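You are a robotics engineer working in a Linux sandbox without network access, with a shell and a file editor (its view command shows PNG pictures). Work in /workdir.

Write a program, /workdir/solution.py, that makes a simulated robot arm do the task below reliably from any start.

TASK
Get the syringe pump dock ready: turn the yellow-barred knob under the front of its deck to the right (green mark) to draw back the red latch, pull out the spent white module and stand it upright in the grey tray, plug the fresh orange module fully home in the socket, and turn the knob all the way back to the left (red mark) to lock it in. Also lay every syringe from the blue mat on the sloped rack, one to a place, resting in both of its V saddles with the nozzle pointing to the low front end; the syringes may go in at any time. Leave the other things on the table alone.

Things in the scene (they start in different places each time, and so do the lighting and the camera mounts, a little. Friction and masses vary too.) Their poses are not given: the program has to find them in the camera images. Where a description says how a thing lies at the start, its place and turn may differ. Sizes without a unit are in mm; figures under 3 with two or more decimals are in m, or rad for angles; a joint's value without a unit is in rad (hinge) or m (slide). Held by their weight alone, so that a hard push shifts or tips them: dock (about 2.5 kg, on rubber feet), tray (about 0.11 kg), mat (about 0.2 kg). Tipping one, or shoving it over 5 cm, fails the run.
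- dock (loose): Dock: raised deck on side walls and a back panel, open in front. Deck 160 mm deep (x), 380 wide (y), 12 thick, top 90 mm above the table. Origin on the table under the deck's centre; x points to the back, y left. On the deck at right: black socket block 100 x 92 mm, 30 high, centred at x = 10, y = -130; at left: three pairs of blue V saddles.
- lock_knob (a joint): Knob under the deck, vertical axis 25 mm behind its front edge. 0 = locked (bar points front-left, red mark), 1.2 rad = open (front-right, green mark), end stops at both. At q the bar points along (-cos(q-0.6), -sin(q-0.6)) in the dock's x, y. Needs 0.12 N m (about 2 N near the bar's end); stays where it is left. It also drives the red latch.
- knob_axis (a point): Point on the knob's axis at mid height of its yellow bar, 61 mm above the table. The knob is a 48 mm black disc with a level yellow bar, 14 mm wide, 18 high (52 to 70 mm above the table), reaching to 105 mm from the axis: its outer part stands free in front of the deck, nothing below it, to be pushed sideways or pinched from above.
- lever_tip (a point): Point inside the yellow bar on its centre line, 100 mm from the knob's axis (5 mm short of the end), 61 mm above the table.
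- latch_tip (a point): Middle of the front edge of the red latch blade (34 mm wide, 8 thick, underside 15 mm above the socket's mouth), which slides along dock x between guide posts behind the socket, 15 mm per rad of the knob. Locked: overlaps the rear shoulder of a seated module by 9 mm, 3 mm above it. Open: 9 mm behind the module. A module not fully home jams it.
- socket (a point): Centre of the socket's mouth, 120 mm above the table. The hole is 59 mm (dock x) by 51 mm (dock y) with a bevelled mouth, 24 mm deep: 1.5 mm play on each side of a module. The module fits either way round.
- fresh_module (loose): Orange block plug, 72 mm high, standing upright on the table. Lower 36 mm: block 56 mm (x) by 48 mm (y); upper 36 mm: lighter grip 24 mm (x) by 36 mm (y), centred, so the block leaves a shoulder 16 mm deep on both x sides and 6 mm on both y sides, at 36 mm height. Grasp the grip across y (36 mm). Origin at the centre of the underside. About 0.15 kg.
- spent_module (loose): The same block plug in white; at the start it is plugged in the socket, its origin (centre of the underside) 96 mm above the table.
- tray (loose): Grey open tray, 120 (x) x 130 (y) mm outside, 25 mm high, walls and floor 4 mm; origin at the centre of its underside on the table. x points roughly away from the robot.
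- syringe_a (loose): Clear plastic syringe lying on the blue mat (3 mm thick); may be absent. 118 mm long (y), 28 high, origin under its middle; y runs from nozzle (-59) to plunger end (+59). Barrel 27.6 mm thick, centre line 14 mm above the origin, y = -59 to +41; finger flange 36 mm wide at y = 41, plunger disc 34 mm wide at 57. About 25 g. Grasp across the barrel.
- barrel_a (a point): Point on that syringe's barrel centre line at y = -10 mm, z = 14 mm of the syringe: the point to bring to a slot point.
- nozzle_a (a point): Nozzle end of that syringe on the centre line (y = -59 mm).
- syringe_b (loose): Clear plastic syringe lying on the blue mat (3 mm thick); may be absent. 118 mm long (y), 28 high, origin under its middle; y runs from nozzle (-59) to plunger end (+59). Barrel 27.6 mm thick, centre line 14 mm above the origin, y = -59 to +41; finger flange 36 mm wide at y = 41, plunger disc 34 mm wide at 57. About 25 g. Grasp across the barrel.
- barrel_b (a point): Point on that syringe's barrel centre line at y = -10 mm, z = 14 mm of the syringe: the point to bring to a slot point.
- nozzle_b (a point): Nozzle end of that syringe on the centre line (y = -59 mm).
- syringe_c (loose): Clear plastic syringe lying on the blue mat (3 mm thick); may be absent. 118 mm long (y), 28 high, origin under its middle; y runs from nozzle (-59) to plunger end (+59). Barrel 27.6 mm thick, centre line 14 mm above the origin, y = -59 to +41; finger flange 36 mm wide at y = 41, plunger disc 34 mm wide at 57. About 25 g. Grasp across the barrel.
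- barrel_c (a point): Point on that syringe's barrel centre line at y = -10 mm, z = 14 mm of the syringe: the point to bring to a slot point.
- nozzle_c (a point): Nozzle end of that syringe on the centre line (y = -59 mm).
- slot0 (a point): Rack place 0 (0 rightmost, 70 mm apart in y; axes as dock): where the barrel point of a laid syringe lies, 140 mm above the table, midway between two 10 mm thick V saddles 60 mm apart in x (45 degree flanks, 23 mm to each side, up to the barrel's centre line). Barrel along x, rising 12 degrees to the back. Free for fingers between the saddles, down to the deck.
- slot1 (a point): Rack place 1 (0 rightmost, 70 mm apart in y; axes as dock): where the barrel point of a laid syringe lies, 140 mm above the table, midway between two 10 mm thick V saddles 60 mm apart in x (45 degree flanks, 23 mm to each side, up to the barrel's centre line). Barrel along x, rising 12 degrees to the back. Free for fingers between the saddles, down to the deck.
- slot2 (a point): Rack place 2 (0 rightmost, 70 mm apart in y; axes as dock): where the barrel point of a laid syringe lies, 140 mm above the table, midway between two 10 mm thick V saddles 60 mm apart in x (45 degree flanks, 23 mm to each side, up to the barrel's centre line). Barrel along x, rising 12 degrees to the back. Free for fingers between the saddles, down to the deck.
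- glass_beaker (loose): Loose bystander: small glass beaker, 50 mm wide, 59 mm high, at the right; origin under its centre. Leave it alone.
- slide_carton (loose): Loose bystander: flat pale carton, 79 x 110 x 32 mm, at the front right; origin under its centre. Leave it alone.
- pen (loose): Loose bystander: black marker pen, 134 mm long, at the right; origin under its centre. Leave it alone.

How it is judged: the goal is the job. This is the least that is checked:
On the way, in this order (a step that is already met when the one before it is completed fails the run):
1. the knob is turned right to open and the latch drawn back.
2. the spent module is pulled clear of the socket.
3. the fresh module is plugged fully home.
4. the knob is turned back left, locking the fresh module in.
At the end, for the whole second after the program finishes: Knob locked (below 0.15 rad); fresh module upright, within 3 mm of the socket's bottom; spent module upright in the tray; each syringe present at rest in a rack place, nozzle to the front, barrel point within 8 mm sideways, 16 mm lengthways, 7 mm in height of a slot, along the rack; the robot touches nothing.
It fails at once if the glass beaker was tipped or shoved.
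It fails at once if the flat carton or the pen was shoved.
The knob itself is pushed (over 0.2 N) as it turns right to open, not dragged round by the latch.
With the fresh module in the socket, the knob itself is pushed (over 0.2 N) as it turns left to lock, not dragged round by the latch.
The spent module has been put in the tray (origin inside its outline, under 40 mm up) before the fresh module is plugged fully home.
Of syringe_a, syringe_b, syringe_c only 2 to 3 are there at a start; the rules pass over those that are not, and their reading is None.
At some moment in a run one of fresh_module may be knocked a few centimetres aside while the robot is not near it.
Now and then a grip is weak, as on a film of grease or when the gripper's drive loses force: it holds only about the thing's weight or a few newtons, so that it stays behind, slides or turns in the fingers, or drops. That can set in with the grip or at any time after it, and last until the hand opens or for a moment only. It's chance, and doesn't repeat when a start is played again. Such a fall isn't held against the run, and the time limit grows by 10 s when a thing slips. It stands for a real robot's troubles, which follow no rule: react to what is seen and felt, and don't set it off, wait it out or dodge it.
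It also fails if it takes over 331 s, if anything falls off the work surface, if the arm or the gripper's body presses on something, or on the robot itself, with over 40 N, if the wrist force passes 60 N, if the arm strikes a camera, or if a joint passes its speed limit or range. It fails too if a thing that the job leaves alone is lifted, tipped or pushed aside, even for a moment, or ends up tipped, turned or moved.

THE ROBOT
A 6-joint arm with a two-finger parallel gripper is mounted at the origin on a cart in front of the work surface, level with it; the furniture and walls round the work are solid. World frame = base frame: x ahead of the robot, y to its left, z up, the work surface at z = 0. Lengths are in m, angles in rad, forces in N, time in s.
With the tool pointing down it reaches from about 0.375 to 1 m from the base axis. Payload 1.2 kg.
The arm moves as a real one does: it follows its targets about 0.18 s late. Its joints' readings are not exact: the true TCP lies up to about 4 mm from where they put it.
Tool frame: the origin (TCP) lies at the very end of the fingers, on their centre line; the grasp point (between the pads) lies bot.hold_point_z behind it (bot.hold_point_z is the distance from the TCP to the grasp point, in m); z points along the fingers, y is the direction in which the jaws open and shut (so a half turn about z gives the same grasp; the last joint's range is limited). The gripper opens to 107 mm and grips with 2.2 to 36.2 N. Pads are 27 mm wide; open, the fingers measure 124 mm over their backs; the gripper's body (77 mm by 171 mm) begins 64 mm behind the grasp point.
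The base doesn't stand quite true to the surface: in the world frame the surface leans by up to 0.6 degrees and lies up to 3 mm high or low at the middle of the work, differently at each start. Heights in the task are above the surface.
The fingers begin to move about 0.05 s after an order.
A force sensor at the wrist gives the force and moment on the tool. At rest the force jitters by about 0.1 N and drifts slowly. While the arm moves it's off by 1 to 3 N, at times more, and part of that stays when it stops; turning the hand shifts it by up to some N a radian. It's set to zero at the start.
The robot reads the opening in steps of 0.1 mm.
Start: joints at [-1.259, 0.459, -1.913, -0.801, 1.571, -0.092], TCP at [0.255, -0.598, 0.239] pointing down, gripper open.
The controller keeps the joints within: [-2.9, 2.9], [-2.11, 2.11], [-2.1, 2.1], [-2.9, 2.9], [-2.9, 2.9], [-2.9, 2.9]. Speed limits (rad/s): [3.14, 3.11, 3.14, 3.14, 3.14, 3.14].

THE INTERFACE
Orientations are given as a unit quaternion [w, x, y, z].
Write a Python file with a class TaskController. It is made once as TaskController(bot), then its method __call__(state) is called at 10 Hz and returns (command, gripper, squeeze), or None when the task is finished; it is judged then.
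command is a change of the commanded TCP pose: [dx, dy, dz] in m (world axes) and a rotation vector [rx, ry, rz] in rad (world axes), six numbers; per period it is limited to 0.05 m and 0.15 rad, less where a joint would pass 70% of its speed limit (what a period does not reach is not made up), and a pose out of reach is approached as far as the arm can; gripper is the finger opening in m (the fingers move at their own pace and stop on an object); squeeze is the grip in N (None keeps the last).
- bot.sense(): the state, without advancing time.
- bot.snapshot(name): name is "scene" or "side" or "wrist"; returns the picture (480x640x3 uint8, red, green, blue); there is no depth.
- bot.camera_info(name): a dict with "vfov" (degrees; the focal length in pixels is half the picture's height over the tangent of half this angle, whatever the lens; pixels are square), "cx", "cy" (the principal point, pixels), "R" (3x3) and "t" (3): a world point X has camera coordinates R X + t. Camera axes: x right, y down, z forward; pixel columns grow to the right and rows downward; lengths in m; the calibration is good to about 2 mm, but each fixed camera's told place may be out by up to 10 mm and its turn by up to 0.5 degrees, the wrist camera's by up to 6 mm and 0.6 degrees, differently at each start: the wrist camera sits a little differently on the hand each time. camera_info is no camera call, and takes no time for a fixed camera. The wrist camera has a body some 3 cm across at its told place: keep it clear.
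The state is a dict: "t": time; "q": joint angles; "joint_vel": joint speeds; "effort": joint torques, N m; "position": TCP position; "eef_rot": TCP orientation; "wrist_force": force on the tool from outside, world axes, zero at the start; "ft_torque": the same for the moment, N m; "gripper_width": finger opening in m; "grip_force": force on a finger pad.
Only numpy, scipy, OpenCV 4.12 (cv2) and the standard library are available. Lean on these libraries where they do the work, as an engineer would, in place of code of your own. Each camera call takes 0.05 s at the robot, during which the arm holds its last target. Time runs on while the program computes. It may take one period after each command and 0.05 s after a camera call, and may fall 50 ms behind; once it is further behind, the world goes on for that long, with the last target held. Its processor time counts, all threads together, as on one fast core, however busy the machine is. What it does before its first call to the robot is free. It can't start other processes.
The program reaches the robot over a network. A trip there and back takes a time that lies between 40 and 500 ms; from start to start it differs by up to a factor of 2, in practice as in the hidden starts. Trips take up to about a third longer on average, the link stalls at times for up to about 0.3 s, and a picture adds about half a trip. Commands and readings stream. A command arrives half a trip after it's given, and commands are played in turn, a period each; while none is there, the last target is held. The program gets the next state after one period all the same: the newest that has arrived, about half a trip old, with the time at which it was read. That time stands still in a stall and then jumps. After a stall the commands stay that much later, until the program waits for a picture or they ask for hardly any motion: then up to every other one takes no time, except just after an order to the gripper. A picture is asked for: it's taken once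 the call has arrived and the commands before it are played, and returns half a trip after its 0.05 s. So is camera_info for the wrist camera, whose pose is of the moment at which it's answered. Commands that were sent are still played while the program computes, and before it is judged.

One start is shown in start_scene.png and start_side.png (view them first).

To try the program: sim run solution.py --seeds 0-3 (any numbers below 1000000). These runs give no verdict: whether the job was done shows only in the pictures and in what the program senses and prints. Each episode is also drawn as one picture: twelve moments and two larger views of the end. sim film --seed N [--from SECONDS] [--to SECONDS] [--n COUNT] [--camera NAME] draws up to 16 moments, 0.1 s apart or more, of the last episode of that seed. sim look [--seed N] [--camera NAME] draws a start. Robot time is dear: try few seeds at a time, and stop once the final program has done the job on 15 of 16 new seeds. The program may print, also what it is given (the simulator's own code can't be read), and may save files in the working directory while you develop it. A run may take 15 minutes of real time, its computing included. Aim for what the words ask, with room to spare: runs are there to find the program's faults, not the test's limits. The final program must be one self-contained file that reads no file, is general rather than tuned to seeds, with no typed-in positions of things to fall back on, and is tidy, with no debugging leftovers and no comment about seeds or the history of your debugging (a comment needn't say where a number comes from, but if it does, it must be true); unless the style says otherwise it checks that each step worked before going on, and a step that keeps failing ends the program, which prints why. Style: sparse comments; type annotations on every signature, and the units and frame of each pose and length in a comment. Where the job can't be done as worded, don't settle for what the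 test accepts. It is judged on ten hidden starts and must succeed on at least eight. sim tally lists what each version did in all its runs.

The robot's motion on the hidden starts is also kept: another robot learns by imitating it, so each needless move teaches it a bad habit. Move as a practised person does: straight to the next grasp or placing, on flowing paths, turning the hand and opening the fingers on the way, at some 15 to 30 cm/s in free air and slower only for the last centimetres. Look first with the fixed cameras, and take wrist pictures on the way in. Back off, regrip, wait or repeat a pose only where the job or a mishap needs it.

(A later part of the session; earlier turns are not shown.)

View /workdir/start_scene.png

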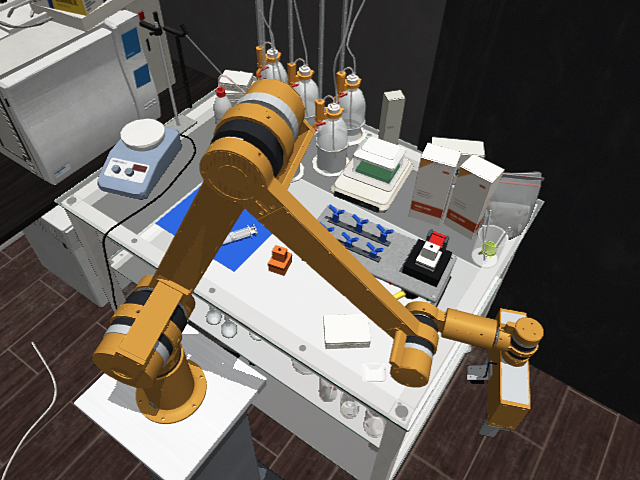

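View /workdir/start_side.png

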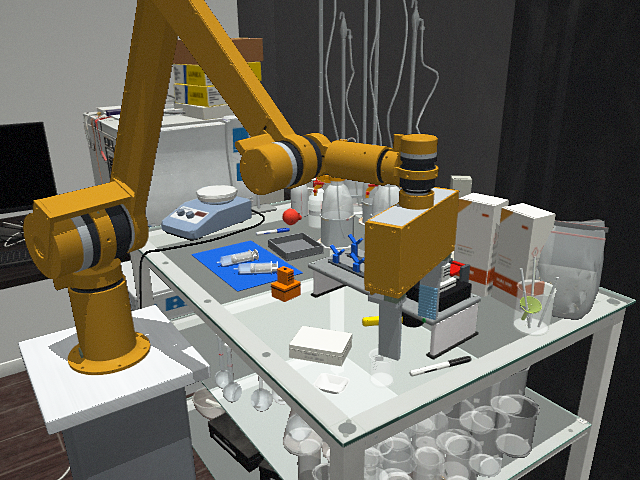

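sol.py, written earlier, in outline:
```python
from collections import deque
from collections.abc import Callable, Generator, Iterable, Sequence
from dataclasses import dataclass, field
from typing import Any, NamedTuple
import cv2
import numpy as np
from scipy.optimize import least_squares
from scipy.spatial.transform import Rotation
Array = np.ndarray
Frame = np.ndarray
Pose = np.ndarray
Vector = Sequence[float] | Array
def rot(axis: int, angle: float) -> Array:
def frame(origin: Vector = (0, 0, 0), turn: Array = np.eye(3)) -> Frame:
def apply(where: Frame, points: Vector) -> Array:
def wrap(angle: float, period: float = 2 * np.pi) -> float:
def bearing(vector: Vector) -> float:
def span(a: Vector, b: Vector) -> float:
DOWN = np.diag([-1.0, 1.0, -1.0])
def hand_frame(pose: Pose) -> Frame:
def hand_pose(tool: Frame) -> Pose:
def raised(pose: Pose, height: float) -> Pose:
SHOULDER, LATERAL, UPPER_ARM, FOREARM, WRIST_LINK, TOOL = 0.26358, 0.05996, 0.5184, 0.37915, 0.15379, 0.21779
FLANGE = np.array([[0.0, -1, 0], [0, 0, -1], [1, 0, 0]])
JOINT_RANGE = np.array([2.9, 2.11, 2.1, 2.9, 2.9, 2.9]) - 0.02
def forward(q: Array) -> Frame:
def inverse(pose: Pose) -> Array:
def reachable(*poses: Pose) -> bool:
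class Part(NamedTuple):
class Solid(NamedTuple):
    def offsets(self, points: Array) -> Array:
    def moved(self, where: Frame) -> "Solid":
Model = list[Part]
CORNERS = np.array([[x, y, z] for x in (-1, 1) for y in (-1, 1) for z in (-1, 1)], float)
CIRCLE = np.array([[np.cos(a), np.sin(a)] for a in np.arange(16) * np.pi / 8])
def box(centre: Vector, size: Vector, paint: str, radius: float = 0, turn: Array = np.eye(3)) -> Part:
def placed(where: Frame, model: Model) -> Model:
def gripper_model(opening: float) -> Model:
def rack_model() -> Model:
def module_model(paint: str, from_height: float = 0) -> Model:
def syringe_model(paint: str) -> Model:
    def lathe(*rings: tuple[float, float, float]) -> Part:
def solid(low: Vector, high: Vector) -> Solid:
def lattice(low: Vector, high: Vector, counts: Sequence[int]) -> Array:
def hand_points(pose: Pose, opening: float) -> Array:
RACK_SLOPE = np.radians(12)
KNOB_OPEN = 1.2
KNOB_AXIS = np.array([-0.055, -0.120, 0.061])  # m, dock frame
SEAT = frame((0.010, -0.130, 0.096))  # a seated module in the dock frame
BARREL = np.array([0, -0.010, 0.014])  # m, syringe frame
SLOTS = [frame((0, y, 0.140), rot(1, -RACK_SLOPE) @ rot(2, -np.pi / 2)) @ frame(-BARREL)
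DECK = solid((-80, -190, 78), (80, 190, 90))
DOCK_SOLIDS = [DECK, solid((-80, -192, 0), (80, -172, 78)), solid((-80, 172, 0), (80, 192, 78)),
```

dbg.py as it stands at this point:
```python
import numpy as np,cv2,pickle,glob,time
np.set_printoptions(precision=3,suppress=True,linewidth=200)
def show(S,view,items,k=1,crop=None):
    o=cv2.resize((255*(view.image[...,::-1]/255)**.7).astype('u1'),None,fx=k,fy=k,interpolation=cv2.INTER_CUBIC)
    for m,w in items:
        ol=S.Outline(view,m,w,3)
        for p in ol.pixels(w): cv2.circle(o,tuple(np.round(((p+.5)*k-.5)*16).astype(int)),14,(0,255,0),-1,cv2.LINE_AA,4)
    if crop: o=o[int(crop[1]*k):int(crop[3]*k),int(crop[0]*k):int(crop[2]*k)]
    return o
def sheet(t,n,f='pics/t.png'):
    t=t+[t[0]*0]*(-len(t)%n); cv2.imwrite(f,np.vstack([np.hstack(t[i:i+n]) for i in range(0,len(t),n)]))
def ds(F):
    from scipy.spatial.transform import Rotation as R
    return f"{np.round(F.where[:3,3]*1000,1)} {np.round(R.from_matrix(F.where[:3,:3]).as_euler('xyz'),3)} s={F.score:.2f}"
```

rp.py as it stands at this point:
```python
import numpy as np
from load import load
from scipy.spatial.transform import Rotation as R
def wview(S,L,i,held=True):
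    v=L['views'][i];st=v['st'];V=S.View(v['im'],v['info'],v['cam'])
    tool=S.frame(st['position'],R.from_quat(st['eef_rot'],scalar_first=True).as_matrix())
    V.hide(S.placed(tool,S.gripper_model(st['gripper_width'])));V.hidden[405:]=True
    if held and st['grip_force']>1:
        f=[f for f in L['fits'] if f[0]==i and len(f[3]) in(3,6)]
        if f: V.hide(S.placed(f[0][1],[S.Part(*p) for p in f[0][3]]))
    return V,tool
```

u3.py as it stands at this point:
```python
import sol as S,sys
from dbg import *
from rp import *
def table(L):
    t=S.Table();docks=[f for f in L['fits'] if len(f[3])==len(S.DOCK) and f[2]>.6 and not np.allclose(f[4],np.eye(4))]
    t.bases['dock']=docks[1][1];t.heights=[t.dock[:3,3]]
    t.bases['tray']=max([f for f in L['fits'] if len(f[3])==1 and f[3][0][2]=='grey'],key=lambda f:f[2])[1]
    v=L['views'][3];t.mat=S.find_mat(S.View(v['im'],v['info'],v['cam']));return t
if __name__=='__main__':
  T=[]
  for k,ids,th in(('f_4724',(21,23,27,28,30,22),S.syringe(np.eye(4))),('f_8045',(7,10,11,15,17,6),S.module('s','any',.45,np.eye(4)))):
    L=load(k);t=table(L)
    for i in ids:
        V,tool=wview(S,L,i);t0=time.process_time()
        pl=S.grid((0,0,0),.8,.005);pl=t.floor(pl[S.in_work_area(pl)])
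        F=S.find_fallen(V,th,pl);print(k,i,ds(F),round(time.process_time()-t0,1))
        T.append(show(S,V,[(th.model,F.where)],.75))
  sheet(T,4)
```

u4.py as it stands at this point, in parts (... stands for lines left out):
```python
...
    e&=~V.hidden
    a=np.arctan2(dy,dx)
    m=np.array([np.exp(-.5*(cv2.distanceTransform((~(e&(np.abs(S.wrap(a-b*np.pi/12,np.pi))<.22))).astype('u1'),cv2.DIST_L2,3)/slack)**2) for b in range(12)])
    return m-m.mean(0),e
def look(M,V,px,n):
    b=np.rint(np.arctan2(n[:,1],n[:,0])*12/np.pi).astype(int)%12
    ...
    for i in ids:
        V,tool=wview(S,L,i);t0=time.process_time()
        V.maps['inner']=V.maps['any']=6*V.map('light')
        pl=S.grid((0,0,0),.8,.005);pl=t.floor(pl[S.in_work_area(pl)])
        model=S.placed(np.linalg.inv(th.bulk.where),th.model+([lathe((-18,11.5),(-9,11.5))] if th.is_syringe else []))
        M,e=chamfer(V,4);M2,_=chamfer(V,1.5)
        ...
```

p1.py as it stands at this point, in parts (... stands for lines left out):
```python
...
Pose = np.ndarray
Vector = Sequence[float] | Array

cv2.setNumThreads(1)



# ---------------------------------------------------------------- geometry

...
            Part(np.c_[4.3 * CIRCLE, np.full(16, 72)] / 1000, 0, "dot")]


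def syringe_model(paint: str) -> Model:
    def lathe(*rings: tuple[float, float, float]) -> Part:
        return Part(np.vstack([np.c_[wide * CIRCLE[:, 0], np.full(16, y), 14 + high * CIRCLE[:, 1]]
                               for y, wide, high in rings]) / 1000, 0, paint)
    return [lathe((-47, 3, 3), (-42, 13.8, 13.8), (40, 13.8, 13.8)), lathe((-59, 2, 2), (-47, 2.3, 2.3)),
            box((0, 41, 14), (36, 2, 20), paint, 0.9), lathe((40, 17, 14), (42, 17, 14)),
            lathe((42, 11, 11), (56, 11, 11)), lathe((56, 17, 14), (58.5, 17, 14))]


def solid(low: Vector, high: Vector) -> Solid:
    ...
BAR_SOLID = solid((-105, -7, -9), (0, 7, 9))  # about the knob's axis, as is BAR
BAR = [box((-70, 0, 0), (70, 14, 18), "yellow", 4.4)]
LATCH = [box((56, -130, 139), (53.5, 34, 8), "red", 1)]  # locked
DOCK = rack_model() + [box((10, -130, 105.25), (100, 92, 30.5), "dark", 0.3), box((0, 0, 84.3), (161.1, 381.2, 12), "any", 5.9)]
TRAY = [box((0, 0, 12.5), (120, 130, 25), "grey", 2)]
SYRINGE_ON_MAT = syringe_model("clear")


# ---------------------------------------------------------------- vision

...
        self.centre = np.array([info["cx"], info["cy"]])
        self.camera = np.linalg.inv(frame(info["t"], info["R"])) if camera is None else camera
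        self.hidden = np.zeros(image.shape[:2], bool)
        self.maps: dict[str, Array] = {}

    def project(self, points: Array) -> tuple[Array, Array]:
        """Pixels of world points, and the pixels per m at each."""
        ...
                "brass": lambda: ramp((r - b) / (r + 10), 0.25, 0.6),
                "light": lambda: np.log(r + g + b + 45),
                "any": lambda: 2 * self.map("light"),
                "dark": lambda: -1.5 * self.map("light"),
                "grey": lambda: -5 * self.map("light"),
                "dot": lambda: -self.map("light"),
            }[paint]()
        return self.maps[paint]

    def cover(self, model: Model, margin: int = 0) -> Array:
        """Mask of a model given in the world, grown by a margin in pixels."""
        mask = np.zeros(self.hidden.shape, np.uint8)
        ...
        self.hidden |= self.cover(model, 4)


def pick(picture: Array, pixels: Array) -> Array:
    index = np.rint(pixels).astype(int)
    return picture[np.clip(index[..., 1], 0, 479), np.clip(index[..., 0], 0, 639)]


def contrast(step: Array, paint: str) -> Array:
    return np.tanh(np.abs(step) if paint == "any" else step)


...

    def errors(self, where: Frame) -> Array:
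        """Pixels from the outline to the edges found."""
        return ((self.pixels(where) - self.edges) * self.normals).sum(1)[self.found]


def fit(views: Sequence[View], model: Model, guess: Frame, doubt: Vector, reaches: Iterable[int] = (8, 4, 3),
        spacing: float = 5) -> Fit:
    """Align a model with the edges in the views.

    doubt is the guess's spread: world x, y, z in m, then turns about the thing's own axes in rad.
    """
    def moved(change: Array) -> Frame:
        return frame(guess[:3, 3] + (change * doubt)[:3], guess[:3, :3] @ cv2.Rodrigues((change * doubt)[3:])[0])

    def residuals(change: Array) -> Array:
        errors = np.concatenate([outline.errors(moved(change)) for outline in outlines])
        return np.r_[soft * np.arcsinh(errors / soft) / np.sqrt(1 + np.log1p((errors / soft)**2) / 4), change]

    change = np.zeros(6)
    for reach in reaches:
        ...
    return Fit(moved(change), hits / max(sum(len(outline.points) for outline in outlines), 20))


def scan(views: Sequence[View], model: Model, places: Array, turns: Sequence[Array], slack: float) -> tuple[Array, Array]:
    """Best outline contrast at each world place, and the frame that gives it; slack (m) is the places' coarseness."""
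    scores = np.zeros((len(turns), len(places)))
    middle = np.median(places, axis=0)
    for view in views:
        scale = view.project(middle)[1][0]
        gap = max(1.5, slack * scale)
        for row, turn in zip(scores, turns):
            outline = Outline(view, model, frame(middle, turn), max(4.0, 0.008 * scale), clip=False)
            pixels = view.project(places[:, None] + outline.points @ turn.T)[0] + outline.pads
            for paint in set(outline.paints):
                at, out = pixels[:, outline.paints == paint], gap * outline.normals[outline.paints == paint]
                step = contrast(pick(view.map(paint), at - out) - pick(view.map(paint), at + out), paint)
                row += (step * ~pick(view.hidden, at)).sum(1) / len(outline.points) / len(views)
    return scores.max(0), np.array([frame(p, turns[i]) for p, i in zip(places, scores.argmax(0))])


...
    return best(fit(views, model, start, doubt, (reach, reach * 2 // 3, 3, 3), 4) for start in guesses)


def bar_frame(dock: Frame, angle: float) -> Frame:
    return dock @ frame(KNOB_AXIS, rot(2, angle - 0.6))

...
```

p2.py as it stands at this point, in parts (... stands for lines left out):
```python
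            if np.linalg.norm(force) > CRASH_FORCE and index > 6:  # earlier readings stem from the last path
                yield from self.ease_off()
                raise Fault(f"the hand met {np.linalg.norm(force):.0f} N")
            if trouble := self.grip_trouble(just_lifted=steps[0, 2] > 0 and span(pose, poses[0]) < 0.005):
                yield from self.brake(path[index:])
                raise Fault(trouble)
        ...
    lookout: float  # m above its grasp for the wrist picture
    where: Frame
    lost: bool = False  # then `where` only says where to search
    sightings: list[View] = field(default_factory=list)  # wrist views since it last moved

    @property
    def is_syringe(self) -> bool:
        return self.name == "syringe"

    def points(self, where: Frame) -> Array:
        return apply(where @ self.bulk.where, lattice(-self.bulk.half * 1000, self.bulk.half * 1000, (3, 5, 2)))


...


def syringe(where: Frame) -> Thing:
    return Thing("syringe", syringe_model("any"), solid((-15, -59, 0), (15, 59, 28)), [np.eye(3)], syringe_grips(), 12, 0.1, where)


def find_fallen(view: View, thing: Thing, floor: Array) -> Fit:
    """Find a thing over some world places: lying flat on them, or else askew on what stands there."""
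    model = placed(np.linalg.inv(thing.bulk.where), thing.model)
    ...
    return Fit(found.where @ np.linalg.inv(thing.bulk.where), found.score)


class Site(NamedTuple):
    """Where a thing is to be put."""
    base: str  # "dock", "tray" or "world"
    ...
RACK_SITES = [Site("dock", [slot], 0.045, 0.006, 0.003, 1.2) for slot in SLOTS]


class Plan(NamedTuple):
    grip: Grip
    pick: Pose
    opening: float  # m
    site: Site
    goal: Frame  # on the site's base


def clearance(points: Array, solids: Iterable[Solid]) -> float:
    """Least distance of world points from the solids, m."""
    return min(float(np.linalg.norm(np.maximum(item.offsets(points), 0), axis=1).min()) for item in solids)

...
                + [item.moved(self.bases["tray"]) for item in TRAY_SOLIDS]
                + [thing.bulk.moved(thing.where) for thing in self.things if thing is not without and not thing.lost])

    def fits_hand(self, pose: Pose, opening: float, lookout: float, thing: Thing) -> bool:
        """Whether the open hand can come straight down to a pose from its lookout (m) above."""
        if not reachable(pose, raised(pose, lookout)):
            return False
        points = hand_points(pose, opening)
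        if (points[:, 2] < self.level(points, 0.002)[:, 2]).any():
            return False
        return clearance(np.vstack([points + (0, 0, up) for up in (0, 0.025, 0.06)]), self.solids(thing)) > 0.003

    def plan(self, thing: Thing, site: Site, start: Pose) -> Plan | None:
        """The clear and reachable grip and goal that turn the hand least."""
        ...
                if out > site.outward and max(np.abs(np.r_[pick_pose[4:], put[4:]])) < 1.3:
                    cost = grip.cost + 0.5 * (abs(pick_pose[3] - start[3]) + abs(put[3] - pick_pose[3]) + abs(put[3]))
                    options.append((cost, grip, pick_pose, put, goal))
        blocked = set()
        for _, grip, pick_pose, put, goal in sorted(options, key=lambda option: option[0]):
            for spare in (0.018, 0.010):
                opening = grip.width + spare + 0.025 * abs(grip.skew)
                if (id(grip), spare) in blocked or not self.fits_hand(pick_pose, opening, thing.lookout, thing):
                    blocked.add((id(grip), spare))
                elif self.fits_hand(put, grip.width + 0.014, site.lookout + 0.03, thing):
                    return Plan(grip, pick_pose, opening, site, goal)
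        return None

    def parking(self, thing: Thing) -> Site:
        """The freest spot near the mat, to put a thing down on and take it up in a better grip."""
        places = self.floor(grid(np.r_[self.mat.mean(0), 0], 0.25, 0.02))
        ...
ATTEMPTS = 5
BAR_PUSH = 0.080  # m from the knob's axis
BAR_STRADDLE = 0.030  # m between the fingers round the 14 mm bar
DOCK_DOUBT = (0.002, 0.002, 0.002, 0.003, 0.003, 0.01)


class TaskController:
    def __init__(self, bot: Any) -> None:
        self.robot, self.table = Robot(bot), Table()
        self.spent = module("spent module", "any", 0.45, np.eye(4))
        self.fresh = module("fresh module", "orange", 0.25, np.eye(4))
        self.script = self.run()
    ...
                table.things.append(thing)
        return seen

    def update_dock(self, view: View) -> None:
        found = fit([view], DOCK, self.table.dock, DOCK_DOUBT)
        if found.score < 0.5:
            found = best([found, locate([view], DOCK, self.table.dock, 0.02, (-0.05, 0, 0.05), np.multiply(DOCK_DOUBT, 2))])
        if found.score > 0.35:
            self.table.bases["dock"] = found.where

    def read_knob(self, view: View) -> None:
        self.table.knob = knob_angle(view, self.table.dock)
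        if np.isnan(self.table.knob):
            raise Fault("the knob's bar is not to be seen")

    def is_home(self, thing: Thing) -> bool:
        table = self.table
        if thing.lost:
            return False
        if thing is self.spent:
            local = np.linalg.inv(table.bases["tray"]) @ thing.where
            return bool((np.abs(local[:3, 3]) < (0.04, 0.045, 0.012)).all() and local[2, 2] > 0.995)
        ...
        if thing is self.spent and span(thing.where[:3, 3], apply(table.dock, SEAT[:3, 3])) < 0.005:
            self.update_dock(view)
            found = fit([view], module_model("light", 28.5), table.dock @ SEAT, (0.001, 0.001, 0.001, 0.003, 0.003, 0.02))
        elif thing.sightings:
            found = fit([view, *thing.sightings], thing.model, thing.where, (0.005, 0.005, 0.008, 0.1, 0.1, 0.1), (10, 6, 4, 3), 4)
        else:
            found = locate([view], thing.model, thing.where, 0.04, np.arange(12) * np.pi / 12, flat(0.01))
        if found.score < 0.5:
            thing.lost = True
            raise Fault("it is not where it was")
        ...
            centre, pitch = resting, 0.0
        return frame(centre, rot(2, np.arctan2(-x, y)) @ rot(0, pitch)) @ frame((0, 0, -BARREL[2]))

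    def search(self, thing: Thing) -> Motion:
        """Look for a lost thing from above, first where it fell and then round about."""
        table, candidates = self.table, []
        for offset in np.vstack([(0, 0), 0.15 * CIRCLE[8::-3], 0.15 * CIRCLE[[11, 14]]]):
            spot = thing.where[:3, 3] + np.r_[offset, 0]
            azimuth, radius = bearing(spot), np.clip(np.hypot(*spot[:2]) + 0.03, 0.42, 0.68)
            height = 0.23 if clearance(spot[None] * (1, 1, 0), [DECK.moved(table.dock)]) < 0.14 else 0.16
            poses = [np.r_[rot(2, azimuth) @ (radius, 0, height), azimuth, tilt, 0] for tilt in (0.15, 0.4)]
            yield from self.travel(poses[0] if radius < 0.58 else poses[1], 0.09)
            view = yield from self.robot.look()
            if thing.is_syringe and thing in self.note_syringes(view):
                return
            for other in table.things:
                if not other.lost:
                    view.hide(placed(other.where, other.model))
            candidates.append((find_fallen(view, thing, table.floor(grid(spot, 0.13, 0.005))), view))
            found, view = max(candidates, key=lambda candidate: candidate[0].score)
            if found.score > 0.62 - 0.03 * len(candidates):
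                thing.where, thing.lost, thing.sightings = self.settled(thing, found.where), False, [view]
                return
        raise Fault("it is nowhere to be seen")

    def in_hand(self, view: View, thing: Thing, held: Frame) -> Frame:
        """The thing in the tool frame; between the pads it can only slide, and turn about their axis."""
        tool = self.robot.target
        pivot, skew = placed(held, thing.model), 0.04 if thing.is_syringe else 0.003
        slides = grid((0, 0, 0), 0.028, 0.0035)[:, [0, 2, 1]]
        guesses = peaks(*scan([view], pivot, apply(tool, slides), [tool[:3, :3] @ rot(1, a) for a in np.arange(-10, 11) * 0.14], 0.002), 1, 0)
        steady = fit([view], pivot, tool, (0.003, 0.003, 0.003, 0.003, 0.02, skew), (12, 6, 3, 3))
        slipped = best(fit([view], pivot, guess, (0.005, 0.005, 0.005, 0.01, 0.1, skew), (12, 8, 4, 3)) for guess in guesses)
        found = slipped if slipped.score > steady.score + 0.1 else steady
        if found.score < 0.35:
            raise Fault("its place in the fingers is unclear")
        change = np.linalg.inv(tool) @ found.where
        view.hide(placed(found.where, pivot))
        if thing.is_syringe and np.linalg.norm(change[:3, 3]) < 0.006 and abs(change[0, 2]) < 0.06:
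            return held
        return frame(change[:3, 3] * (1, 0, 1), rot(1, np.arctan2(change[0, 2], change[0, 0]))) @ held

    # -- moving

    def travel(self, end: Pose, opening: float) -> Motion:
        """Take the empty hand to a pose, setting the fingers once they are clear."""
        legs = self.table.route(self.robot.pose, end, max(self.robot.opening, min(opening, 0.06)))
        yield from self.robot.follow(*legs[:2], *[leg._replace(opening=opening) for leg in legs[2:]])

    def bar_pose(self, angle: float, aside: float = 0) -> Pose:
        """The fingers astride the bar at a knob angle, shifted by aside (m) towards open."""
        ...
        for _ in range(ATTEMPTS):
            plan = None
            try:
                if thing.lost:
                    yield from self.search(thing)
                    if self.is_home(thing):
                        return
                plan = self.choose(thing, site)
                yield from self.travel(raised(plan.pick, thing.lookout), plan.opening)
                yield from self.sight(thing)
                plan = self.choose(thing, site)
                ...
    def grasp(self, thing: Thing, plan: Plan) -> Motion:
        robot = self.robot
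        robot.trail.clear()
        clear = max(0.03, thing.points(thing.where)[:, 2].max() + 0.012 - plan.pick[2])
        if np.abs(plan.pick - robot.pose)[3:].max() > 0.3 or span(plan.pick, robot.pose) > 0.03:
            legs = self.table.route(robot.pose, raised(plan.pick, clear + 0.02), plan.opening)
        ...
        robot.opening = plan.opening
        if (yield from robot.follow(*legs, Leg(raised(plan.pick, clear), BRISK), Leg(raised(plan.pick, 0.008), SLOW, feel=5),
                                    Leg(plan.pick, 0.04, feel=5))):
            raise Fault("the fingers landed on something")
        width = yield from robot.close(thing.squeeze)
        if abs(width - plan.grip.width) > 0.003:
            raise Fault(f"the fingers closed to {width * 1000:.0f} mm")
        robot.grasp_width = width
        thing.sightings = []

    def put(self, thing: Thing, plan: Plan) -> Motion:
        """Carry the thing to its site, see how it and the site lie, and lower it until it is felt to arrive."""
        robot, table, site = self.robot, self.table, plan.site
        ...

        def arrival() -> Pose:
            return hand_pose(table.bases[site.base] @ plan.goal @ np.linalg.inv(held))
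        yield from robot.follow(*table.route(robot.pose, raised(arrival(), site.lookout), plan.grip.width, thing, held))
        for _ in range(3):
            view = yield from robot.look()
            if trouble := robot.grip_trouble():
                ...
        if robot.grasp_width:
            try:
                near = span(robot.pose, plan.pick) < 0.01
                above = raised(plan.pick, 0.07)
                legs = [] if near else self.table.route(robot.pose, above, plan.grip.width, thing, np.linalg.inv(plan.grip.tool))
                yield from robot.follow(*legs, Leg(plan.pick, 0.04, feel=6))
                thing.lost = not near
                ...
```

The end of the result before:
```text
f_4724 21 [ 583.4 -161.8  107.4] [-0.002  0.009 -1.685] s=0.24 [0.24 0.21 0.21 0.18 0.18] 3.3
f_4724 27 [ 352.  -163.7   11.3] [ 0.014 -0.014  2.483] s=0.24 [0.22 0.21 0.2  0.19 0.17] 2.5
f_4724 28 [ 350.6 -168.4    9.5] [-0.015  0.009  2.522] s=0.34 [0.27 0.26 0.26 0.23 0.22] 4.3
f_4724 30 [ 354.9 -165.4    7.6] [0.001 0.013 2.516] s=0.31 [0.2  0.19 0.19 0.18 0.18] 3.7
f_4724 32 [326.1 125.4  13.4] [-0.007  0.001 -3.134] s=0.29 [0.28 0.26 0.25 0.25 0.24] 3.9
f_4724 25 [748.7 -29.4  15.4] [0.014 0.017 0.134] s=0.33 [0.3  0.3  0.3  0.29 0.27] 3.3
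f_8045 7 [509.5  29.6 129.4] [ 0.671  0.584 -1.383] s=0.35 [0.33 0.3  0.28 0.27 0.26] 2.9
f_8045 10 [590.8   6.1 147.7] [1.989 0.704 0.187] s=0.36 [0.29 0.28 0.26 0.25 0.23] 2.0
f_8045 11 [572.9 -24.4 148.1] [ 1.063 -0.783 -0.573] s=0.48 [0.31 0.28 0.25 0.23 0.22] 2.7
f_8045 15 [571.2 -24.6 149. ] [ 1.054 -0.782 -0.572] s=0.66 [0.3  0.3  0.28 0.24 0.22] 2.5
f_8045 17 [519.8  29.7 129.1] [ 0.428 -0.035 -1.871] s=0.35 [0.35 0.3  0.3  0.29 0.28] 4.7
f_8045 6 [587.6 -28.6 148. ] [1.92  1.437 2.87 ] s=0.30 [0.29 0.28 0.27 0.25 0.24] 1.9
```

```bash
cd /workdir && for nm in 0 0.5; do sed -e "s/return m-m.mean(0),e/return m-$nm*m.mean(0),e/" -e "s/pl=t.floor(pl\[S.in_work_area(pl)\])/pl=t.floor(pl[S.in_work_area(pl)\&(S.apply(np.linalg.inv(t.dock),pl)[:,0]<.09)])/" u4.py > u6.py; echo $nm; python3 u6.py; done
```

```text
0
f_4724 21 [ 351.9 -163.6    9.8] [ 0.013 -0.023  2.497] s=0.39 [0.3  0.29 0.28 0.28 0.27] 2.9
f_4724 27 [ 352.  -163.7   11.3] [ 0.014 -0.014  2.483] s=0.39 [0.31 0.3  0.29 0.28 0.28] 2.8
f_4724 28 [ 350.6 -168.4    9.5] [-0.015  0.009  2.522] s=0.52 [0.5  0.44 0.42 0.42 0.41] 3.8
f_4724 30 [ 354.9 -165.4    7.6] [0.001 0.013 2.516] s=0.49 [0.35 0.34 0.32 0.31 0.29] 3.7
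f_4724 32 [541.7 315.   11.4] [ 0.002  0.001 -3.04 ] s=0.38 [0.37 0.34 0.34 0.33 0.32] 3.2
f_4724 25 [ 563.2 -165.1  122.6] [-0.034  0.02   1.387] s=0.44 [0.4  0.38 0.36 0.34 0.33] 2.1
f_8045 7 [509.5  29.6 129.4] [ 0.671  0.584 -1.383] s=0.46 [0.42 0.42 0.37 0.35 0.35] 3.0
f_8045 10 [580.7  23.5 135.2] [ 0.406 -0.642 -0.35 ] s=0.36 [0.36 0.35 0.32 0.29 0.29] 3.5
f_8045 11 [572.9 -24.4 148.1] [ 1.063 -0.783 -0.573] s=0.63 [0.43 0.38 0.36 0.35 0.33] 3.6
f_8045 15 [595.5 -23.7 134.4] [-3.072  1.087  2.5  ] s=0.42 [0.41 0.37 0.36 0.32 0.31] 3.7
f_8045 17 [516.7  21.6 141.9] [ 0.175  0.354 -1.66 ] s=0.60 [0.5  0.48 0.46 0.43 0.42] 4.7
f_8045 6 [571.7 -14.2 158.6] [ 0.328  0.128 -2.12 ] s=0.46 [0.4  0.39 0.38 0.36 0.34] 2.9
0.5
f_4724 21 [ 351.9 -163.6    9.8] [ 0.013 -0.023  2.497] s=0.32 [0.23 0.22 0.21 0.21 0.21] 3.4
f_4724 27 [ 352.  -163.7   11.3] [ 0.014 -0.014  2.483] s=0.32 [0.26 0.23 0.22 0.22 0.21] 3.0
f_4724 28 [ 350.6 -168.4    9.5] [-0.015  0.009  2.522] s=0.43 [0.41 0.35 0.34 0.32 0.31] 3.3
f_4724 30 [ 354.9 -165.4    7.6] [0.001 0.013 2.516] s=0.40 [0.28 0.28 0.26 0.25 0.23] 3.5
f_4724 32 [326.1 125.4  13.4] [-0.007  0.001 -3.134] s=0.33 [0.31 0.3  0.27 0.27 0.26] 2.8
f_4724 25 [ 563.2 -165.1  122.6] [-0.034  0.02   1.387] s=0.36 [0.31 0.3  0.29 0.27 0.26] 1.7
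f_8045 7 [509.5  29.6 129.4] [ 0.671  0.584 -1.383] s=0.41 [0.36 0.35 0.32 0.31 0.28] 2.4
f_8045 10 [590.8   6.1 147.7] [1.989 0.704 0.187] s=0.39 [0.32 0.32 0.31 0.27 0.26] 2.8
f_8045 11 [572.9 -24.4 148.1] [ 1.063 -0.783 -0.573] s=0.55 [0.33 0.32 0.29 0.28 0.25] 2.5
f_8045 15 [571.2 -24.6 149. ] [ 1.054 -0.782 -0.572] s=0.74 [0.36 0.35 0.33 0.29 0.26] 2.4
f_8045 17 [537.8 -83.  138.9] [ 0.539 -0.525 -1.899] s=0.43 [0.42 0.41 0.36 0.36 0.35] 3.8
f_8045 6 [571.7 -14.2 158.6] [ 0.328  0.128 -2.12 ] s=0.40 [0.34 0.33 0.31 0.28 0.25] 2.2
```

```bash
cd /workdir && cp p1.py keep/p1_old.py && cp p2.py keep/p2_old.py && python3 - <<'E'
import re
def sub(s,a,b):
    assert s.count(a)==1,(s.count(a),a)
    return s.replace(a,b)
s=open('p1.py').read()
s=sub(s,"cv2.setNumThreads(1)\n\n\n\n","cv2.setNumThreads(1)\n\n\n")
s=sub(s,'''def syringe_model(paint: str) -> Model:
    def lathe(*rings: tuple[float, float, float]) -> Part:
        return Part(np.vstack([np.c_[wide * CIRCLE[:, 0], np.full(16, y), 14 + high * CIRCLE[:, 1]]
                               for y, wide, high in rings]) / 1000, 0, paint)
    return [lathe((-47, 3, 3), (-42, 13.8, 13.8), (40, 13.8, 13.8)), lathe((-59, 2, 2), (-47, 2.3, 2.3)),
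            box((0, 41, 14), (36, 2, 20), paint, 0.9), lathe((40, 17, 14), (42, 17, 14)),
            lathe((42, 11, 11), (56, 11, 11)), lathe((56, 17, 14), (58.5, 17, 14))]
''','''def lathe(paint: str, *rings: tuple[float, float, float]) -> Part:
    """A part of a syringe from rings of (y, half width, half height) in mm."""
    return Part(np.vstack([np.c_[wide * CIRCLE[:, 0], np.full(16, y), 14 + high * CIRCLE[:, 1]]
                           for y, wide, high in rings]) / 1000, 0, paint)


def syringe_model(paint: str) -> Model:
    return [lathe(paint, (-47, 3, 3), (-42, 13.8, 13.8), (40, 13.8, 13.8)), lathe(paint, (-59, 2, 2), (-47, 2.3, 2.3)),
            box((0, 41, 14), (36, 2, 20), paint, 0.9), lathe(paint, (40, 17, 14), (42, 17, 14)),
            lathe(paint, (42, 11, 11), (56, 11, 11)), lathe(paint, (56, 17, 14), (58.5, 17, 14))]
''')
s=sub(s,'''DOCK = rack_model() + [box((10, -130, 105.25), (100, 92, 30.5), "dark", 0.3), box((0, 0, 84.3), (161.1, 381.2, 12), "any", 5.9)]
''','''FITTINGS = rack_model() + [box((10, -130, 105.25), (100, 92, 30.5), "dark", 0.3)]
DOCK = FITTINGS + [box((0, 0, 84.3), (161.1, 381.2, 12), "any", 5.9)]
''')
s=sub(s,'''SYRINGE_ON_MAT = syringe_model("clear")
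''','''SYRINGE_ON_MAT = syringe_model("clear")
SYRINGE = syringe_model("faint") + [lathe("inner", (-18, 11.5, 11.5), (-9, 11.5, 11.5))]  # with the plunger's head
''')
s=sub(s,'''        self.maps: dict[str, Array] = {}
''','''        self.maps: dict[str | float, Array] = {}
''')
s=sub(s,'''                "dark": lambda''','''                "faint": lambda: 6 * self.map("light"),
                "inner": lambda: self.map("faint"),
                "dark": lambda''')
s=sub(s,'''    def cover(self''','''    def edge_maps(self, slack: float) -> Array:
        """For each of 12 directions, a picture that is high within slack pixels of an edge that faces that way."""
        if slack not in self.maps:
            light = cv2.GaussianBlur(np.log(self.image[..., 0] + self.image[..., 1] + 120) * 1000, (0, 0), 0.9)
            dx, dy = (cv2.Sobel(light, cv2.CV_32F, *order) for order in ((1, 0), (0, 1)))
            edges = (cv2.Canny(dx.astype(np.int16), dy.astype(np.int16), 50, 130, L2gradient=True) > 0) & ~self.hidden
            facing = np.arctan2(dy, dx)
            gaps = [cv2.distanceTransform(np.uint8(~edges | (np.abs(wrap(facing - angle, np.pi)) > 0.22)), cv2.DIST_L2, 3)
                    for angle in np.arange(12) * np.pi / 12]
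            near = np.exp(-0.5 * (np.minimum(gaps, 30) / np.float32(slack))**2)
            self.maps[slack] = near - 0.5 * near.mean(0)  # clutter has edges in every direction
        return self.maps[slack]

    def shows(self, points: Array) -> Array:
        pixels = self.project(points)[0]
        return (pixels > 5).all(-1) & (pixels < (634, 474)).all(-1) & ~pick(self.hidden, pixels)

    def cover(self''')
s=sub(s,'''def pick(picture: Array, pixels: Array) -> Array:
    index = np.rint(pixels).astype(int)
    return picture[np.clip(index[..., 1], 0, 479), np.clip(index[..., 0], 0, 639)]
''','''def pixel_index(pixels: Array) -> tuple[Array, Array]:
    index = np.rint(pixels).astype(int)
    return np.clip(index[..., 1], 0, 479), np.clip(index[..., 0], 0, 639)


def pick(picture: Array, pixels: Array) -> Array:
    return picture[pixel_index(pixels)]
''')
s=sub(s,'''np.abs(step) if paint == "any" else step)''','''np.abs(step) if paint in ("any", "faint", "inner") else step)''')
s=sub(s,'''        return ((self.pixels(where) - self.edges) * self.normals).sum(1)[self.found]
''','''        return ((self.pixels(where) - self.edges) * self.normals).sum(1)[self.found]

    def by_contrast(self, pixels: Array, slack: float) -> Array:
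        """Mean step in paint across the outline, if it lay at these pixels to within slack pixels."""
        total = 0
        for paint in set(self.paints):
            picture, at, out = self.view.map(paint), pixels[:, self.paints == paint], slack * self.normals[self.paints == paint]
            total += (contrast(pick(picture, at - out) - pick(picture, at + out), paint) * ~pick(self.view.hidden, at)).sum(1)
        return total / max(len(self.points), 1)

    def by_direction(self, pixels: Array, slack: float) -> Array:
        """The same for edges of any strength that run along it; one long straight side counts for little."""
        facing = np.rint(np.arctan2(self.normals[:, 1], self.normals[:, 0]) * 12 / np.pi).astype(int) % 12
        weights = ((self.normals @ self.normals.T)**8).sum(1)**-0.5
        return self.view.edge_maps(round(slack * 2) / 2)[(facing, *pixel_index(pixels))] @ weights / (weights.sum() + 1e-9)
''')
s=sub(s,'''def scan(views: Sequence[View], model: Model, places: Array, turns: Sequence[Array], slack: float) -> tuple[Array, Array]:
    """Best outline contrast at each''','''def scan(views: Sequence[View], model: Model, places: Array, turns: Sequence[Array], slack: float,
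         measure: Callable[[Outline, Array, float], Array] = Outline.by_contrast) -> tuple[Array, Array]:
    """Best outline score at each''')
s=sub(s,'''        gap = max(1.5, slack * scale)
''','')
s=sub(s,'''            for paint in set(outline.paints):
                at, out = pixels[:, outline.paints == paint], gap * outline.normals[outline.paints == paint]
                step = contrast(pick(view.map(paint), at - out) - pick(view.map(paint), at + out), paint)
                row += (step * ~pick(view.hidden, at)).sum(1) / len(outline.points) / len(views)
''','''            row += measure(outline, pixels, max(1.5, slack * scale)) / len(views)
''')
s=sub(s,'''def bar_frame(''','''def corroborate(views: Sequence[View], model: Model, guess: Frame) -> tuple[Fit, int]:
    """Fit a thing that may lie any way in the views that show its place; also returns how many those are."""
    views = [view for view in views if view.shows(apply(guess, np.vstack([part.points for part in model]))).mean() > 0.6]
    if not views:
        return Fit(guess, 0), 0
    where = fit(views, model, guess, (0.01, 0.01, 0.01, 0.1, 0.1, 0.1), (8, 5, 3, 3), 4).where
    return Fit(where, np.mean([agreement(view, model, where) for view in views])), len(views)


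def agreement(view: View, model: Model, where: Frame) -> float:
    outline = Outline(view, model, where, 3, clip=False)
    return float(outline.by_direction(outline.pixels(where), 1.5))


def bar_frame(''')
open('p1.py','w').write(s)

s=open('p2.py').read()
a=s.index("def find_fallen");b=s.index("class Site")
s=s[:a]+'''def find_fallen(view: View, thing: Thing, floor: Array, uneven: Array) -> list[Frame]:
    """Likely frames of a thing that lies flat on some world places, or askew over others."""
    model = placed(np.linalg.inv(thing.bulk.where), thing.model)
    askew = ([yaw @ rot(0, pitch) for yaw in yaws(30) for pitch in (-0.7, -0.35, 0, 0.35, 0.7)] if thing.is_syringe else
             [yaw @ rot(1, lean) @ spin for yaw in yaws(18) for lean in (0.1, 0.4, 0.8, 1.2, 1.6, 2.0) for spin in yaws(4, 0, np.pi)])
    layouts = [(floor + (0, 0, (np.abs(rest) @ thing.bulk.half)[2]), [yaw @ rest for yaw in yaws(40)], 0.003, 0.03) for rest in thing.rests]
    fits = []
    for places, turns, rise, lean in layouts + [(uneven + (0, 0, 0.05), askew, 0.015, 0.2)]:
        pixels = view.project(places)[0]
        colours = pick(view.image, pixels)
        pale = (colours.min(1) > 40) & (np.ptp(colours, axis=1) < 0.4 * colours.max(1))
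        places = places[view.shows(places) & (pick(view.map("orange"), pixels) > 0.5 if model[0].paint == "orange" else pale)]
        cells = np.floor(places[:, :2] / 0.15)  # the outline differs across the picture
        scans = [scan([view], model, places[(cells == cell).all(1)], turns, 0.003, Outline.by_direction) for cell in np.unique(cells, axis=0)]
        for guess in peaks(*map(np.concatenate, zip(*scans)), 6, 0.012) if scans else []:
            for flip in yaws(2 if thing.is_syringe else 1):
                where = fit([view], model, guess @ frame(turn=flip), (0.01, 0.01, rise, lean, lean, lean + 0.02), (8, 5, 3, 3), 4).where
                fits.append(Fit(where @ np.linalg.inv(thing.bulk.where), agreement(view, model, where)))
    return [found.where for found in sorted(fits, key=lambda found: -found.score)[:4]]


'''+s[b:]
s=sub(s,'syringe_model("any")','SYRINGE')
s=sub(s,'module("spent module", "any"','module("spent module", "faint"')
s=sub(s,'''    sightings: list[View] = field(default_factory=list)  # wrist views since it last moved
''','''    handled: bool = False
    sightings: list[View] = field(default_factory=list)  # wrist views of it since it fell
    ruled_out: list[Frame] = field(default_factory=list)
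''')
s=sub(s,'''    def points(self, where: Frame) -> Array:
''','''    @property
    def proof(self) -> float:
        """The agreement with a picture's edges that clutter rarely reaches."""
        return 0.32 if self.is_syringe else 0.45

    def points(self, where: Frame) -> Array:
''')
s=sub(s,'''    pick: Pose
    opening: float  # m
''','''    pick: Pose
    away: Array  # world direction in which the hand backs off the pick
    opening: float  # m
''')
s=sub(s,'''    goal: Frame  # on the site's base
''','''    goal: Frame  # on the site's base

    def backed_off(self, distance: float) -> Pose:
        return self.pick + np.r_[self.away * distance, 0, 0, 0]
''')
s=sub(s,'''    def fits_hand(self, pose: Pose, opening: float, lookout: float, thing: Thing) -> bool:
        """Whether the open hand can come straight down to a pose from its lookout (m) above."""
        if not reachable(pose, raised(pose, lookout)):
            return False
''','''    def fits_hand(self, pose: Pose, opening: float, lookout: float, thing: Thing, away: Array = UP) -> bool:
        """Whether the open hand can come straight to a pose from its lookout (m) away in a world direction."""
        if not reachable(pose, pose + np.r_[away * lookout, 0, 0, 0]):
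            return False
''')
s=sub(s,'''        return clearance(np.vstack([points + (0, 0, up) for up in (0, 0.025, 0.06)]), self.solids(thing)) > 0.003
''','''        return clearance(np.vstack([points + away * step for step in (0, 0.025, 0.06)]), self.solids(thing)) > 0.003

    def way_in(self, thing: Thing, grip: Grip, pose: Pose) -> tuple[Array, float] | None:
        """A direction to come from, as near straight down as may be, and the finger opening (m) to come with."""
        jaws, fingers = hand_frame(pose)[:3, 1:3].T
        upright = UP - jaws * jaws[2]
        corners = apply(thing.where, np.vstack([part.points for part in thing.model[:2]]))
        for away in (upright / np.linalg.norm(upright), -fingers):
            if clearance(np.vstack([corners + away * step for step in np.arange(1, 9) / 100]), [DECK.moved(self.dock)]) > 0.001:
                for spare in (0.018, 0.010):
                    opening = grip.width + spare + 0.025 * abs(grip.skew)
                    if self.fits_hand(pose, opening, thing.lookout, thing, away):
                        return away, opening
        return None
''')
a=s.index("        blocked = set()");b=s.index("    def parking")
s=s[:a]+'''        ways = {}
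        for _, grip, pick_pose, put, goal in sorted(options, key=lambda option: option[0]):
            if id(grip) not in ways:
                ways[id(grip)] = self.way_in(thing, grip, pick_pose)
            if ways[id(grip)] and self.fits_hand(put, grip.width + 0.014, site.lookout + 0.03, thing):
                return Plan(grip, pick_pose, *ways[id(grip)], site, goal)
        return None

'''+s[b:]
s=sub(s,'''class Plan(NamedTuple):''','''UP = np.array([0.0, 0, 1])


class Plan(NamedTuple):''')
s=sub(s,"DOCK_DOUBT = (0.002, 0.002, 0.002, 0.003, 0.003, 0.01)","DOCK_DOUBT = (0.002, 0.002, 0.0005, 0.0007, 0.0007, 0.005)")
a=s.index("    def update_dock");b=s.index("    def read_knob")
s=s[:a]+'''    def update_dock(self, view: View) -> None:
        """From close by, the deck's rounded edges mislead: only what stands on it is used."""
        found = fit([view], FITTINGS, self.table.dock, DOCK_DOUBT)
        if found.score < 0.5:
            found = best([found, locate([view], FITTINGS, self.table.dock, 0.02, (-0.05, 0, 0.05), np.multiply(DOCK_DOUBT, 2))])
        if found.score > 0.45:
            self.table.bases["dock"] = found.where

'''+s[b:]
s=sub(s,'''        elif thing.sightings:
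            found = fit([view, *thing.sightings], thing.model, thing.where, (0.005, 0.005, 0.008, 0.1, 0.1, 0.1), (10, 6, 4, 3), 4)
''','''        elif thing.sightings:
            thing.sightings.append(view)
            found = corroborate(thing.sightings, thing.model, thing.where)[0]
''')
s=sub(s,"if found.score < 0.5:\n            thing.lost = True","if found.score < (0.8 * thing.proof if thing.sightings else 0.5):\n            thing.lost = True")
a=s.index("    def search");b=s.index("    def in_hand")
s=s[:a]+'''    def search(self, thing: Thing) -> Motion:
        """Look for a lost thing from above, nearest its fall first, until two views agree on it."""
        table, fall = self.table, thing.where[:3, 3]
        thing.ruled_out += [thing.where] if thing.sightings else []
        floor = grid((0, 0, 0), 0.8, 0.005)
        floor = table.floor(floor[in_work_area(floor) & (apply(np.linalg.inv(table.dock), floor)[:, 0] < 0.16)])
        uneven = floor[(DECK.moved(table.dock).offsets(floor)[:, :2] < 0.02).all(1)
                       | (np.linalg.norm((floor - table.bases["tray"][:3, 3])[:, :2], axis=1) < 0.1)]
        uneven = uneven[np.linalg.norm((uneven - fall)[:, :2], axis=1) < 0.14]
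        spots = [rot(2, azimuth) @ (radius, 0, 0) for azimuth in (-0.5, -0.1, 0.3, 0.65) for radius in (0.42, 0.58)]
        spots = [fall] + sorted((spot for spot in spots if span(spot, fall) > 0.08), key=lambda spot: span(spot, fall))
        views, guesses, proven = [], [], []
        for spot in spots:
            for aside in (0, 0.5):
                yield from self.travel(self.overlook(spot, aside), 0.1)
                views.append((yield from self.robot.look()))
                if thing.is_syringe and thing in self.note_syringes(views[-1]):
                    thing.sightings = []
                    return
                for other in table.things:
                    if not other.lost:
                        views[-1].hide(placed(other.where, other.model))
                guesses += find_fallen(views[-1], thing, floor, uneven)
                finds = sorted((corroborate(views, thing.model, guess) for guess in guesses), key=lambda find: -find[0].score)
                finds = [find for find in finds if not any(np.abs(find[0].where - out)[:3].max(0)[3] < 0.01 for out in thing.ruled_out)][:6]
                guesses, proven = [found.where for found, _ in finds], [found for found, count in finds if count > 1]
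                if best(proven).score > thing.proof or best(found for found, count in finds if count == 1).score < 0.9 * thing.proof:
                    break
                spot = next(found for found, count in finds if count == 1).where[:3, 3]
            if best(proven).score > thing.proof:
                break
        if best(proven).score < 0.8 * thing.proof:
            raise Fault("it is nowhere to be seen")
        thing.where, thing.lost, thing.sightings = self.settled(thing, best(proven).where), False, views

    def overlook(self, spot: Array, aside: float) -> Pose:
        """A pose from which the wrist camera shows a world place above the fingers, turned aside by an angle."""
        spot = self.table.floor(spot)
        pose = np.array([0, 0, 0.25 - 0.06 * aside, bearing(spot) + aside, 0.15 if np.hypot(*spot[:2]) < 0.56 else 0.4, 0])
        camera = hand_frame(pose) @ self.robot.mounts["wrist"]
        ray = camera[:3, :3] @ (0, -0.2, 1)
        place = (spot - camera[:3, 3] - ray * (spot[2] - camera[2, 3]) / ray[2])[:2]
        pose[:2] = place * np.clip(np.hypot(*place), 0.42, 0.68) / np.hypot(*place)
        return pose

'''+s[b:]
s=sub(s,'''                if thing.lost:
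                    yield from self.search(thing)
''','''                if thing.lost and thing.is_syringe and not thing.handled:
                    self.table.things.remove(thing)
                    return
                if thing.lost:
                    yield from self.search(thing)
''')
s=sub(s,"self.travel(raised(plan.pick, thing.lookout), plan.opening)","self.travel(plan.backed_off(thing.lookout), plan.opening)")
a=s.index("        clear = max(0.03");b=s.index("            raise Fault(\"the fingers landed")
s=s[:a]+'''        clear = min(max(0.03, (thing.points(thing.where)[:, 2].max() + 0.012 - plan.pick[2]) / plan.away[2]), 0.06)
        above = plan.backed_off(thing.lookout)
        near = np.abs(above - robot.pose)[3:].max() < 0.3 and span(above, robot.pose) < 0.03
        legs = [] if near else self.table.route(robot.pose, plan.backed_off(clear + 0.02), plan.opening)
        robot.opening, thing.handled = plan.opening, True
        if (yield from robot.follow(*legs, Leg(plan.backed_off(clear), BRISK), Leg(plan.backed_off(0.008), SLOW, feel=5),
                                    Leg(plan.pick, 0.04, feel=5))):
'''+s[b:]
s=sub(s,"        thing.sightings = []\n\n    def put","        thing.sightings, thing.ruled_out = [], []\n\n    def put")
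s=sub(s,'''        yield from robot.follow(*table.route(robot.pose, raised(arrival(), site.lookout), plan.grip.width, thing, held))
''','''        out = Leg(plan.backed_off(0.05) if plan.away[2] < 0.99 else robot.pose, SLOW)
        yield from robot.follow(out, *table.route(out.pose, raised(arrival(), site.lookout), plan.grip.width, thing, held))
''')
s=sub(s,'''                above = raised(plan.pick, 0.07)
''','''                above = plan.backed_off(0.07)
''')
s=sub(s,"just_lifted=steps[0, 2] > 0 and span(pose, poses[0]) < 0.005","just_lifted=pose[2] > poses[0, 2] and span(pose, poses[0]) < 0.005")
open('p2.py','w').write(s)
E
cat p1.py p2.py > sol.py
cat > u7.py <<'E'
import sol as S,sys
from dbg import *
from rp import *
from u3 import table
for k,ids,th,fall in(('f_4724',(20,21,22,27,30),S.syringe(np.eye(4)),(.55,-.05,0)),('f_8045',(6,7,10,11,15),S.module('s','faint',.45,np.eye(4)),(.57,0,0))):
    L=load(k);t=table(L)
    floor=S.grid((0,0,0),.8,.005);floor=t.floor(floor[S.in_work_area(floor)&(S.apply(np.linalg.inv(t.dock),floor)[:,0]<.16)])
    un=floor[(S.DECK.moved(t.dock).offsets(floor)[:,:2]<.02).all(1)];un=un[np.linalg.norm((un-fall)[:,:2],axis=1)<.14]
    views=[];gs=[]
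    for i in ids:
        V,tool=wview(S,L,i);t0=time.process_time();views.append(V)
        if th.is_syringe: V.hide(S.placed(t.dock@S.SLOTS[0],S.SYRINGE))
        gs+=S.find_fallen(V,th,floor,un);t1=time.process_time()
        f=sorted((S.corroborate(views,th.model,g) for g in gs),key=lambda f:-f[0].score)[:6];gs=[x[0].where for x in f]
        print(k,i,round(t1-t0,1),round(time.process_time()-t1,1))
        for x in f[:4]: print('    ',ds(x[0]),x[1])
E
python3 u7.py
```

```text
f_4724 20 4.8 0.1
     [596.6 -34.5  87.3] [-0.107 -0.004 -0.109] s=0.28 1
     [545.2 -21.  130.1] [ 0.348 -0.049 -1.688] s=0.27 1
     [624.4 -86.7  65.7] [ 0.774 -0.374  2.127] s=0.26 1
     [666.  -82.4  14.6] [ 0.002 -0.074 -0.086] s=0.25 1
f_4724 21 4.9 0.2
     [ 349.  -169.3  -21.3] [ 0.038 -0.187  2.491] s=0.33 1
     [ 459.9 -111.3  152.3] [-0.367  0.041 -3.011] s=0.29 1
     [544.7 -21.6 131.6] [ 0.378 -0.06  -1.699] s=0.29 1
     [623.4 -85.2  67.3] [ 0.791 -0.436  2.075] s=0.28 1
f_4724 22 5.3 0.3
     [ 347.1 -169.4  -26.3] [ 0.056 -0.303  2.482] s=0.37 1
     [626.4 -84.9  62.7] [ 0.757 -0.502  2.117] s=0.24 2
     [593.  -83.9 126.7] [-0.012 -0.107 -0.085] s=0.23 2
     [647.5 -79.7  44.1] [ 0.115 -0.094 -0.024] s=0.22 2
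f_4724 27 6.4 0.7
     [ 347.1 -167.9  -18.9] [ 0.212 -0.318  2.409] s=0.34 2
     [ 348.5 -167.   -14. ] [ 0.018 -0.239  2.498] s=0.31 1
     [592.8 -84.  127.2] [-0.012 -0.111 -0.087] s=0.22 2
     [594.2 -82.  125.3] [0.079 0.138 3.042] s=0.21 2
f_4724 30 5.2 0.5
     [ 354.1 -166.6   -9.6] [ 0.027 -0.006  2.513] s=0.35 3
     [ 350.2 -166.2  -12.3] [ 0.179 -0.249  2.466] s=0.34 3
     [ 352.  -164.2   -4.5] [-0.082 -0.2    2.544] s=0.31 2
     [593.8 -81.7 126.4] [0.068 0.148 3.045] s=0.21 2
f_8045 6 7.1 0.1
     [542.5 -40.1 122.3] [1.698 0.073 1.401] s=0.42 1
     [712.9 322.7  -4. ] [-0.04  -0.023 -1.411] s=0.37 1
     [598.8 -24.6  90. ] [-0.027 -0.055 -0.603] s=0.34 1
     [585.  -18.7 114.4] [-0.062  0.005  0.97 ] s=0.34 1
f_8045 7 6.5 0.1
     [513.7  73.6 117.4] [ 1.574 -0.056 -0.128] s=0.44 1
     [542.2 -39.4 126.1] [1.751 0.044 1.397] s=0.43 1
     [529.   44.1  90.2] [ 0.073 -0.019  1.449] s=0.39 1
     [712.8 322.7  -4.2] [-0.043 -0.025 -1.413] s=0.36 1
f_8045 10 7.1 0.4
     [540.6 -37.2 130.7] [1.77  0.034 1.393] s=0.40 1
     [712.9 322.7  -4.1] [-0.04  -0.026 -1.42 ] s=0.36 1
     [529.4  44.   89.6] [ 0.074 -0.02   1.441] s=0.26 2
     [513.3  73.8 118.5] [ 1.58  -0.06  -0.126] s=0.22 2
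f_8045 11 9.3 0.3
     [600.1  -4.4 136.1] [ 1.059 -0.782 -0.572] s=0.50 2
     [539.9 -35.9 135.6] [1.818 0.008 1.387] s=0.36 2
     [529.3  44.2  89.2] [ 0.08  -0.012  1.44 ] s=0.29 3
     [529.6 248.8  39.1] [1.549 0.167 1.553] s=0.23 3
f_8045 15 5.3 0.3
     [598.6  -4.3 137.7] [ 1.059 -0.768 -0.585] s=0.51 3
     [598.5  -4.3 137.9] [ 1.062 -0.769 -0.585] s=0.51 3
     [540.1 -36.  135.8] [1.825 0.006 1.387] s=0.30 3
     [ 624.5 -129.2   64.3] [ 2.28  -0.608  1.794] s=0.24 3
```

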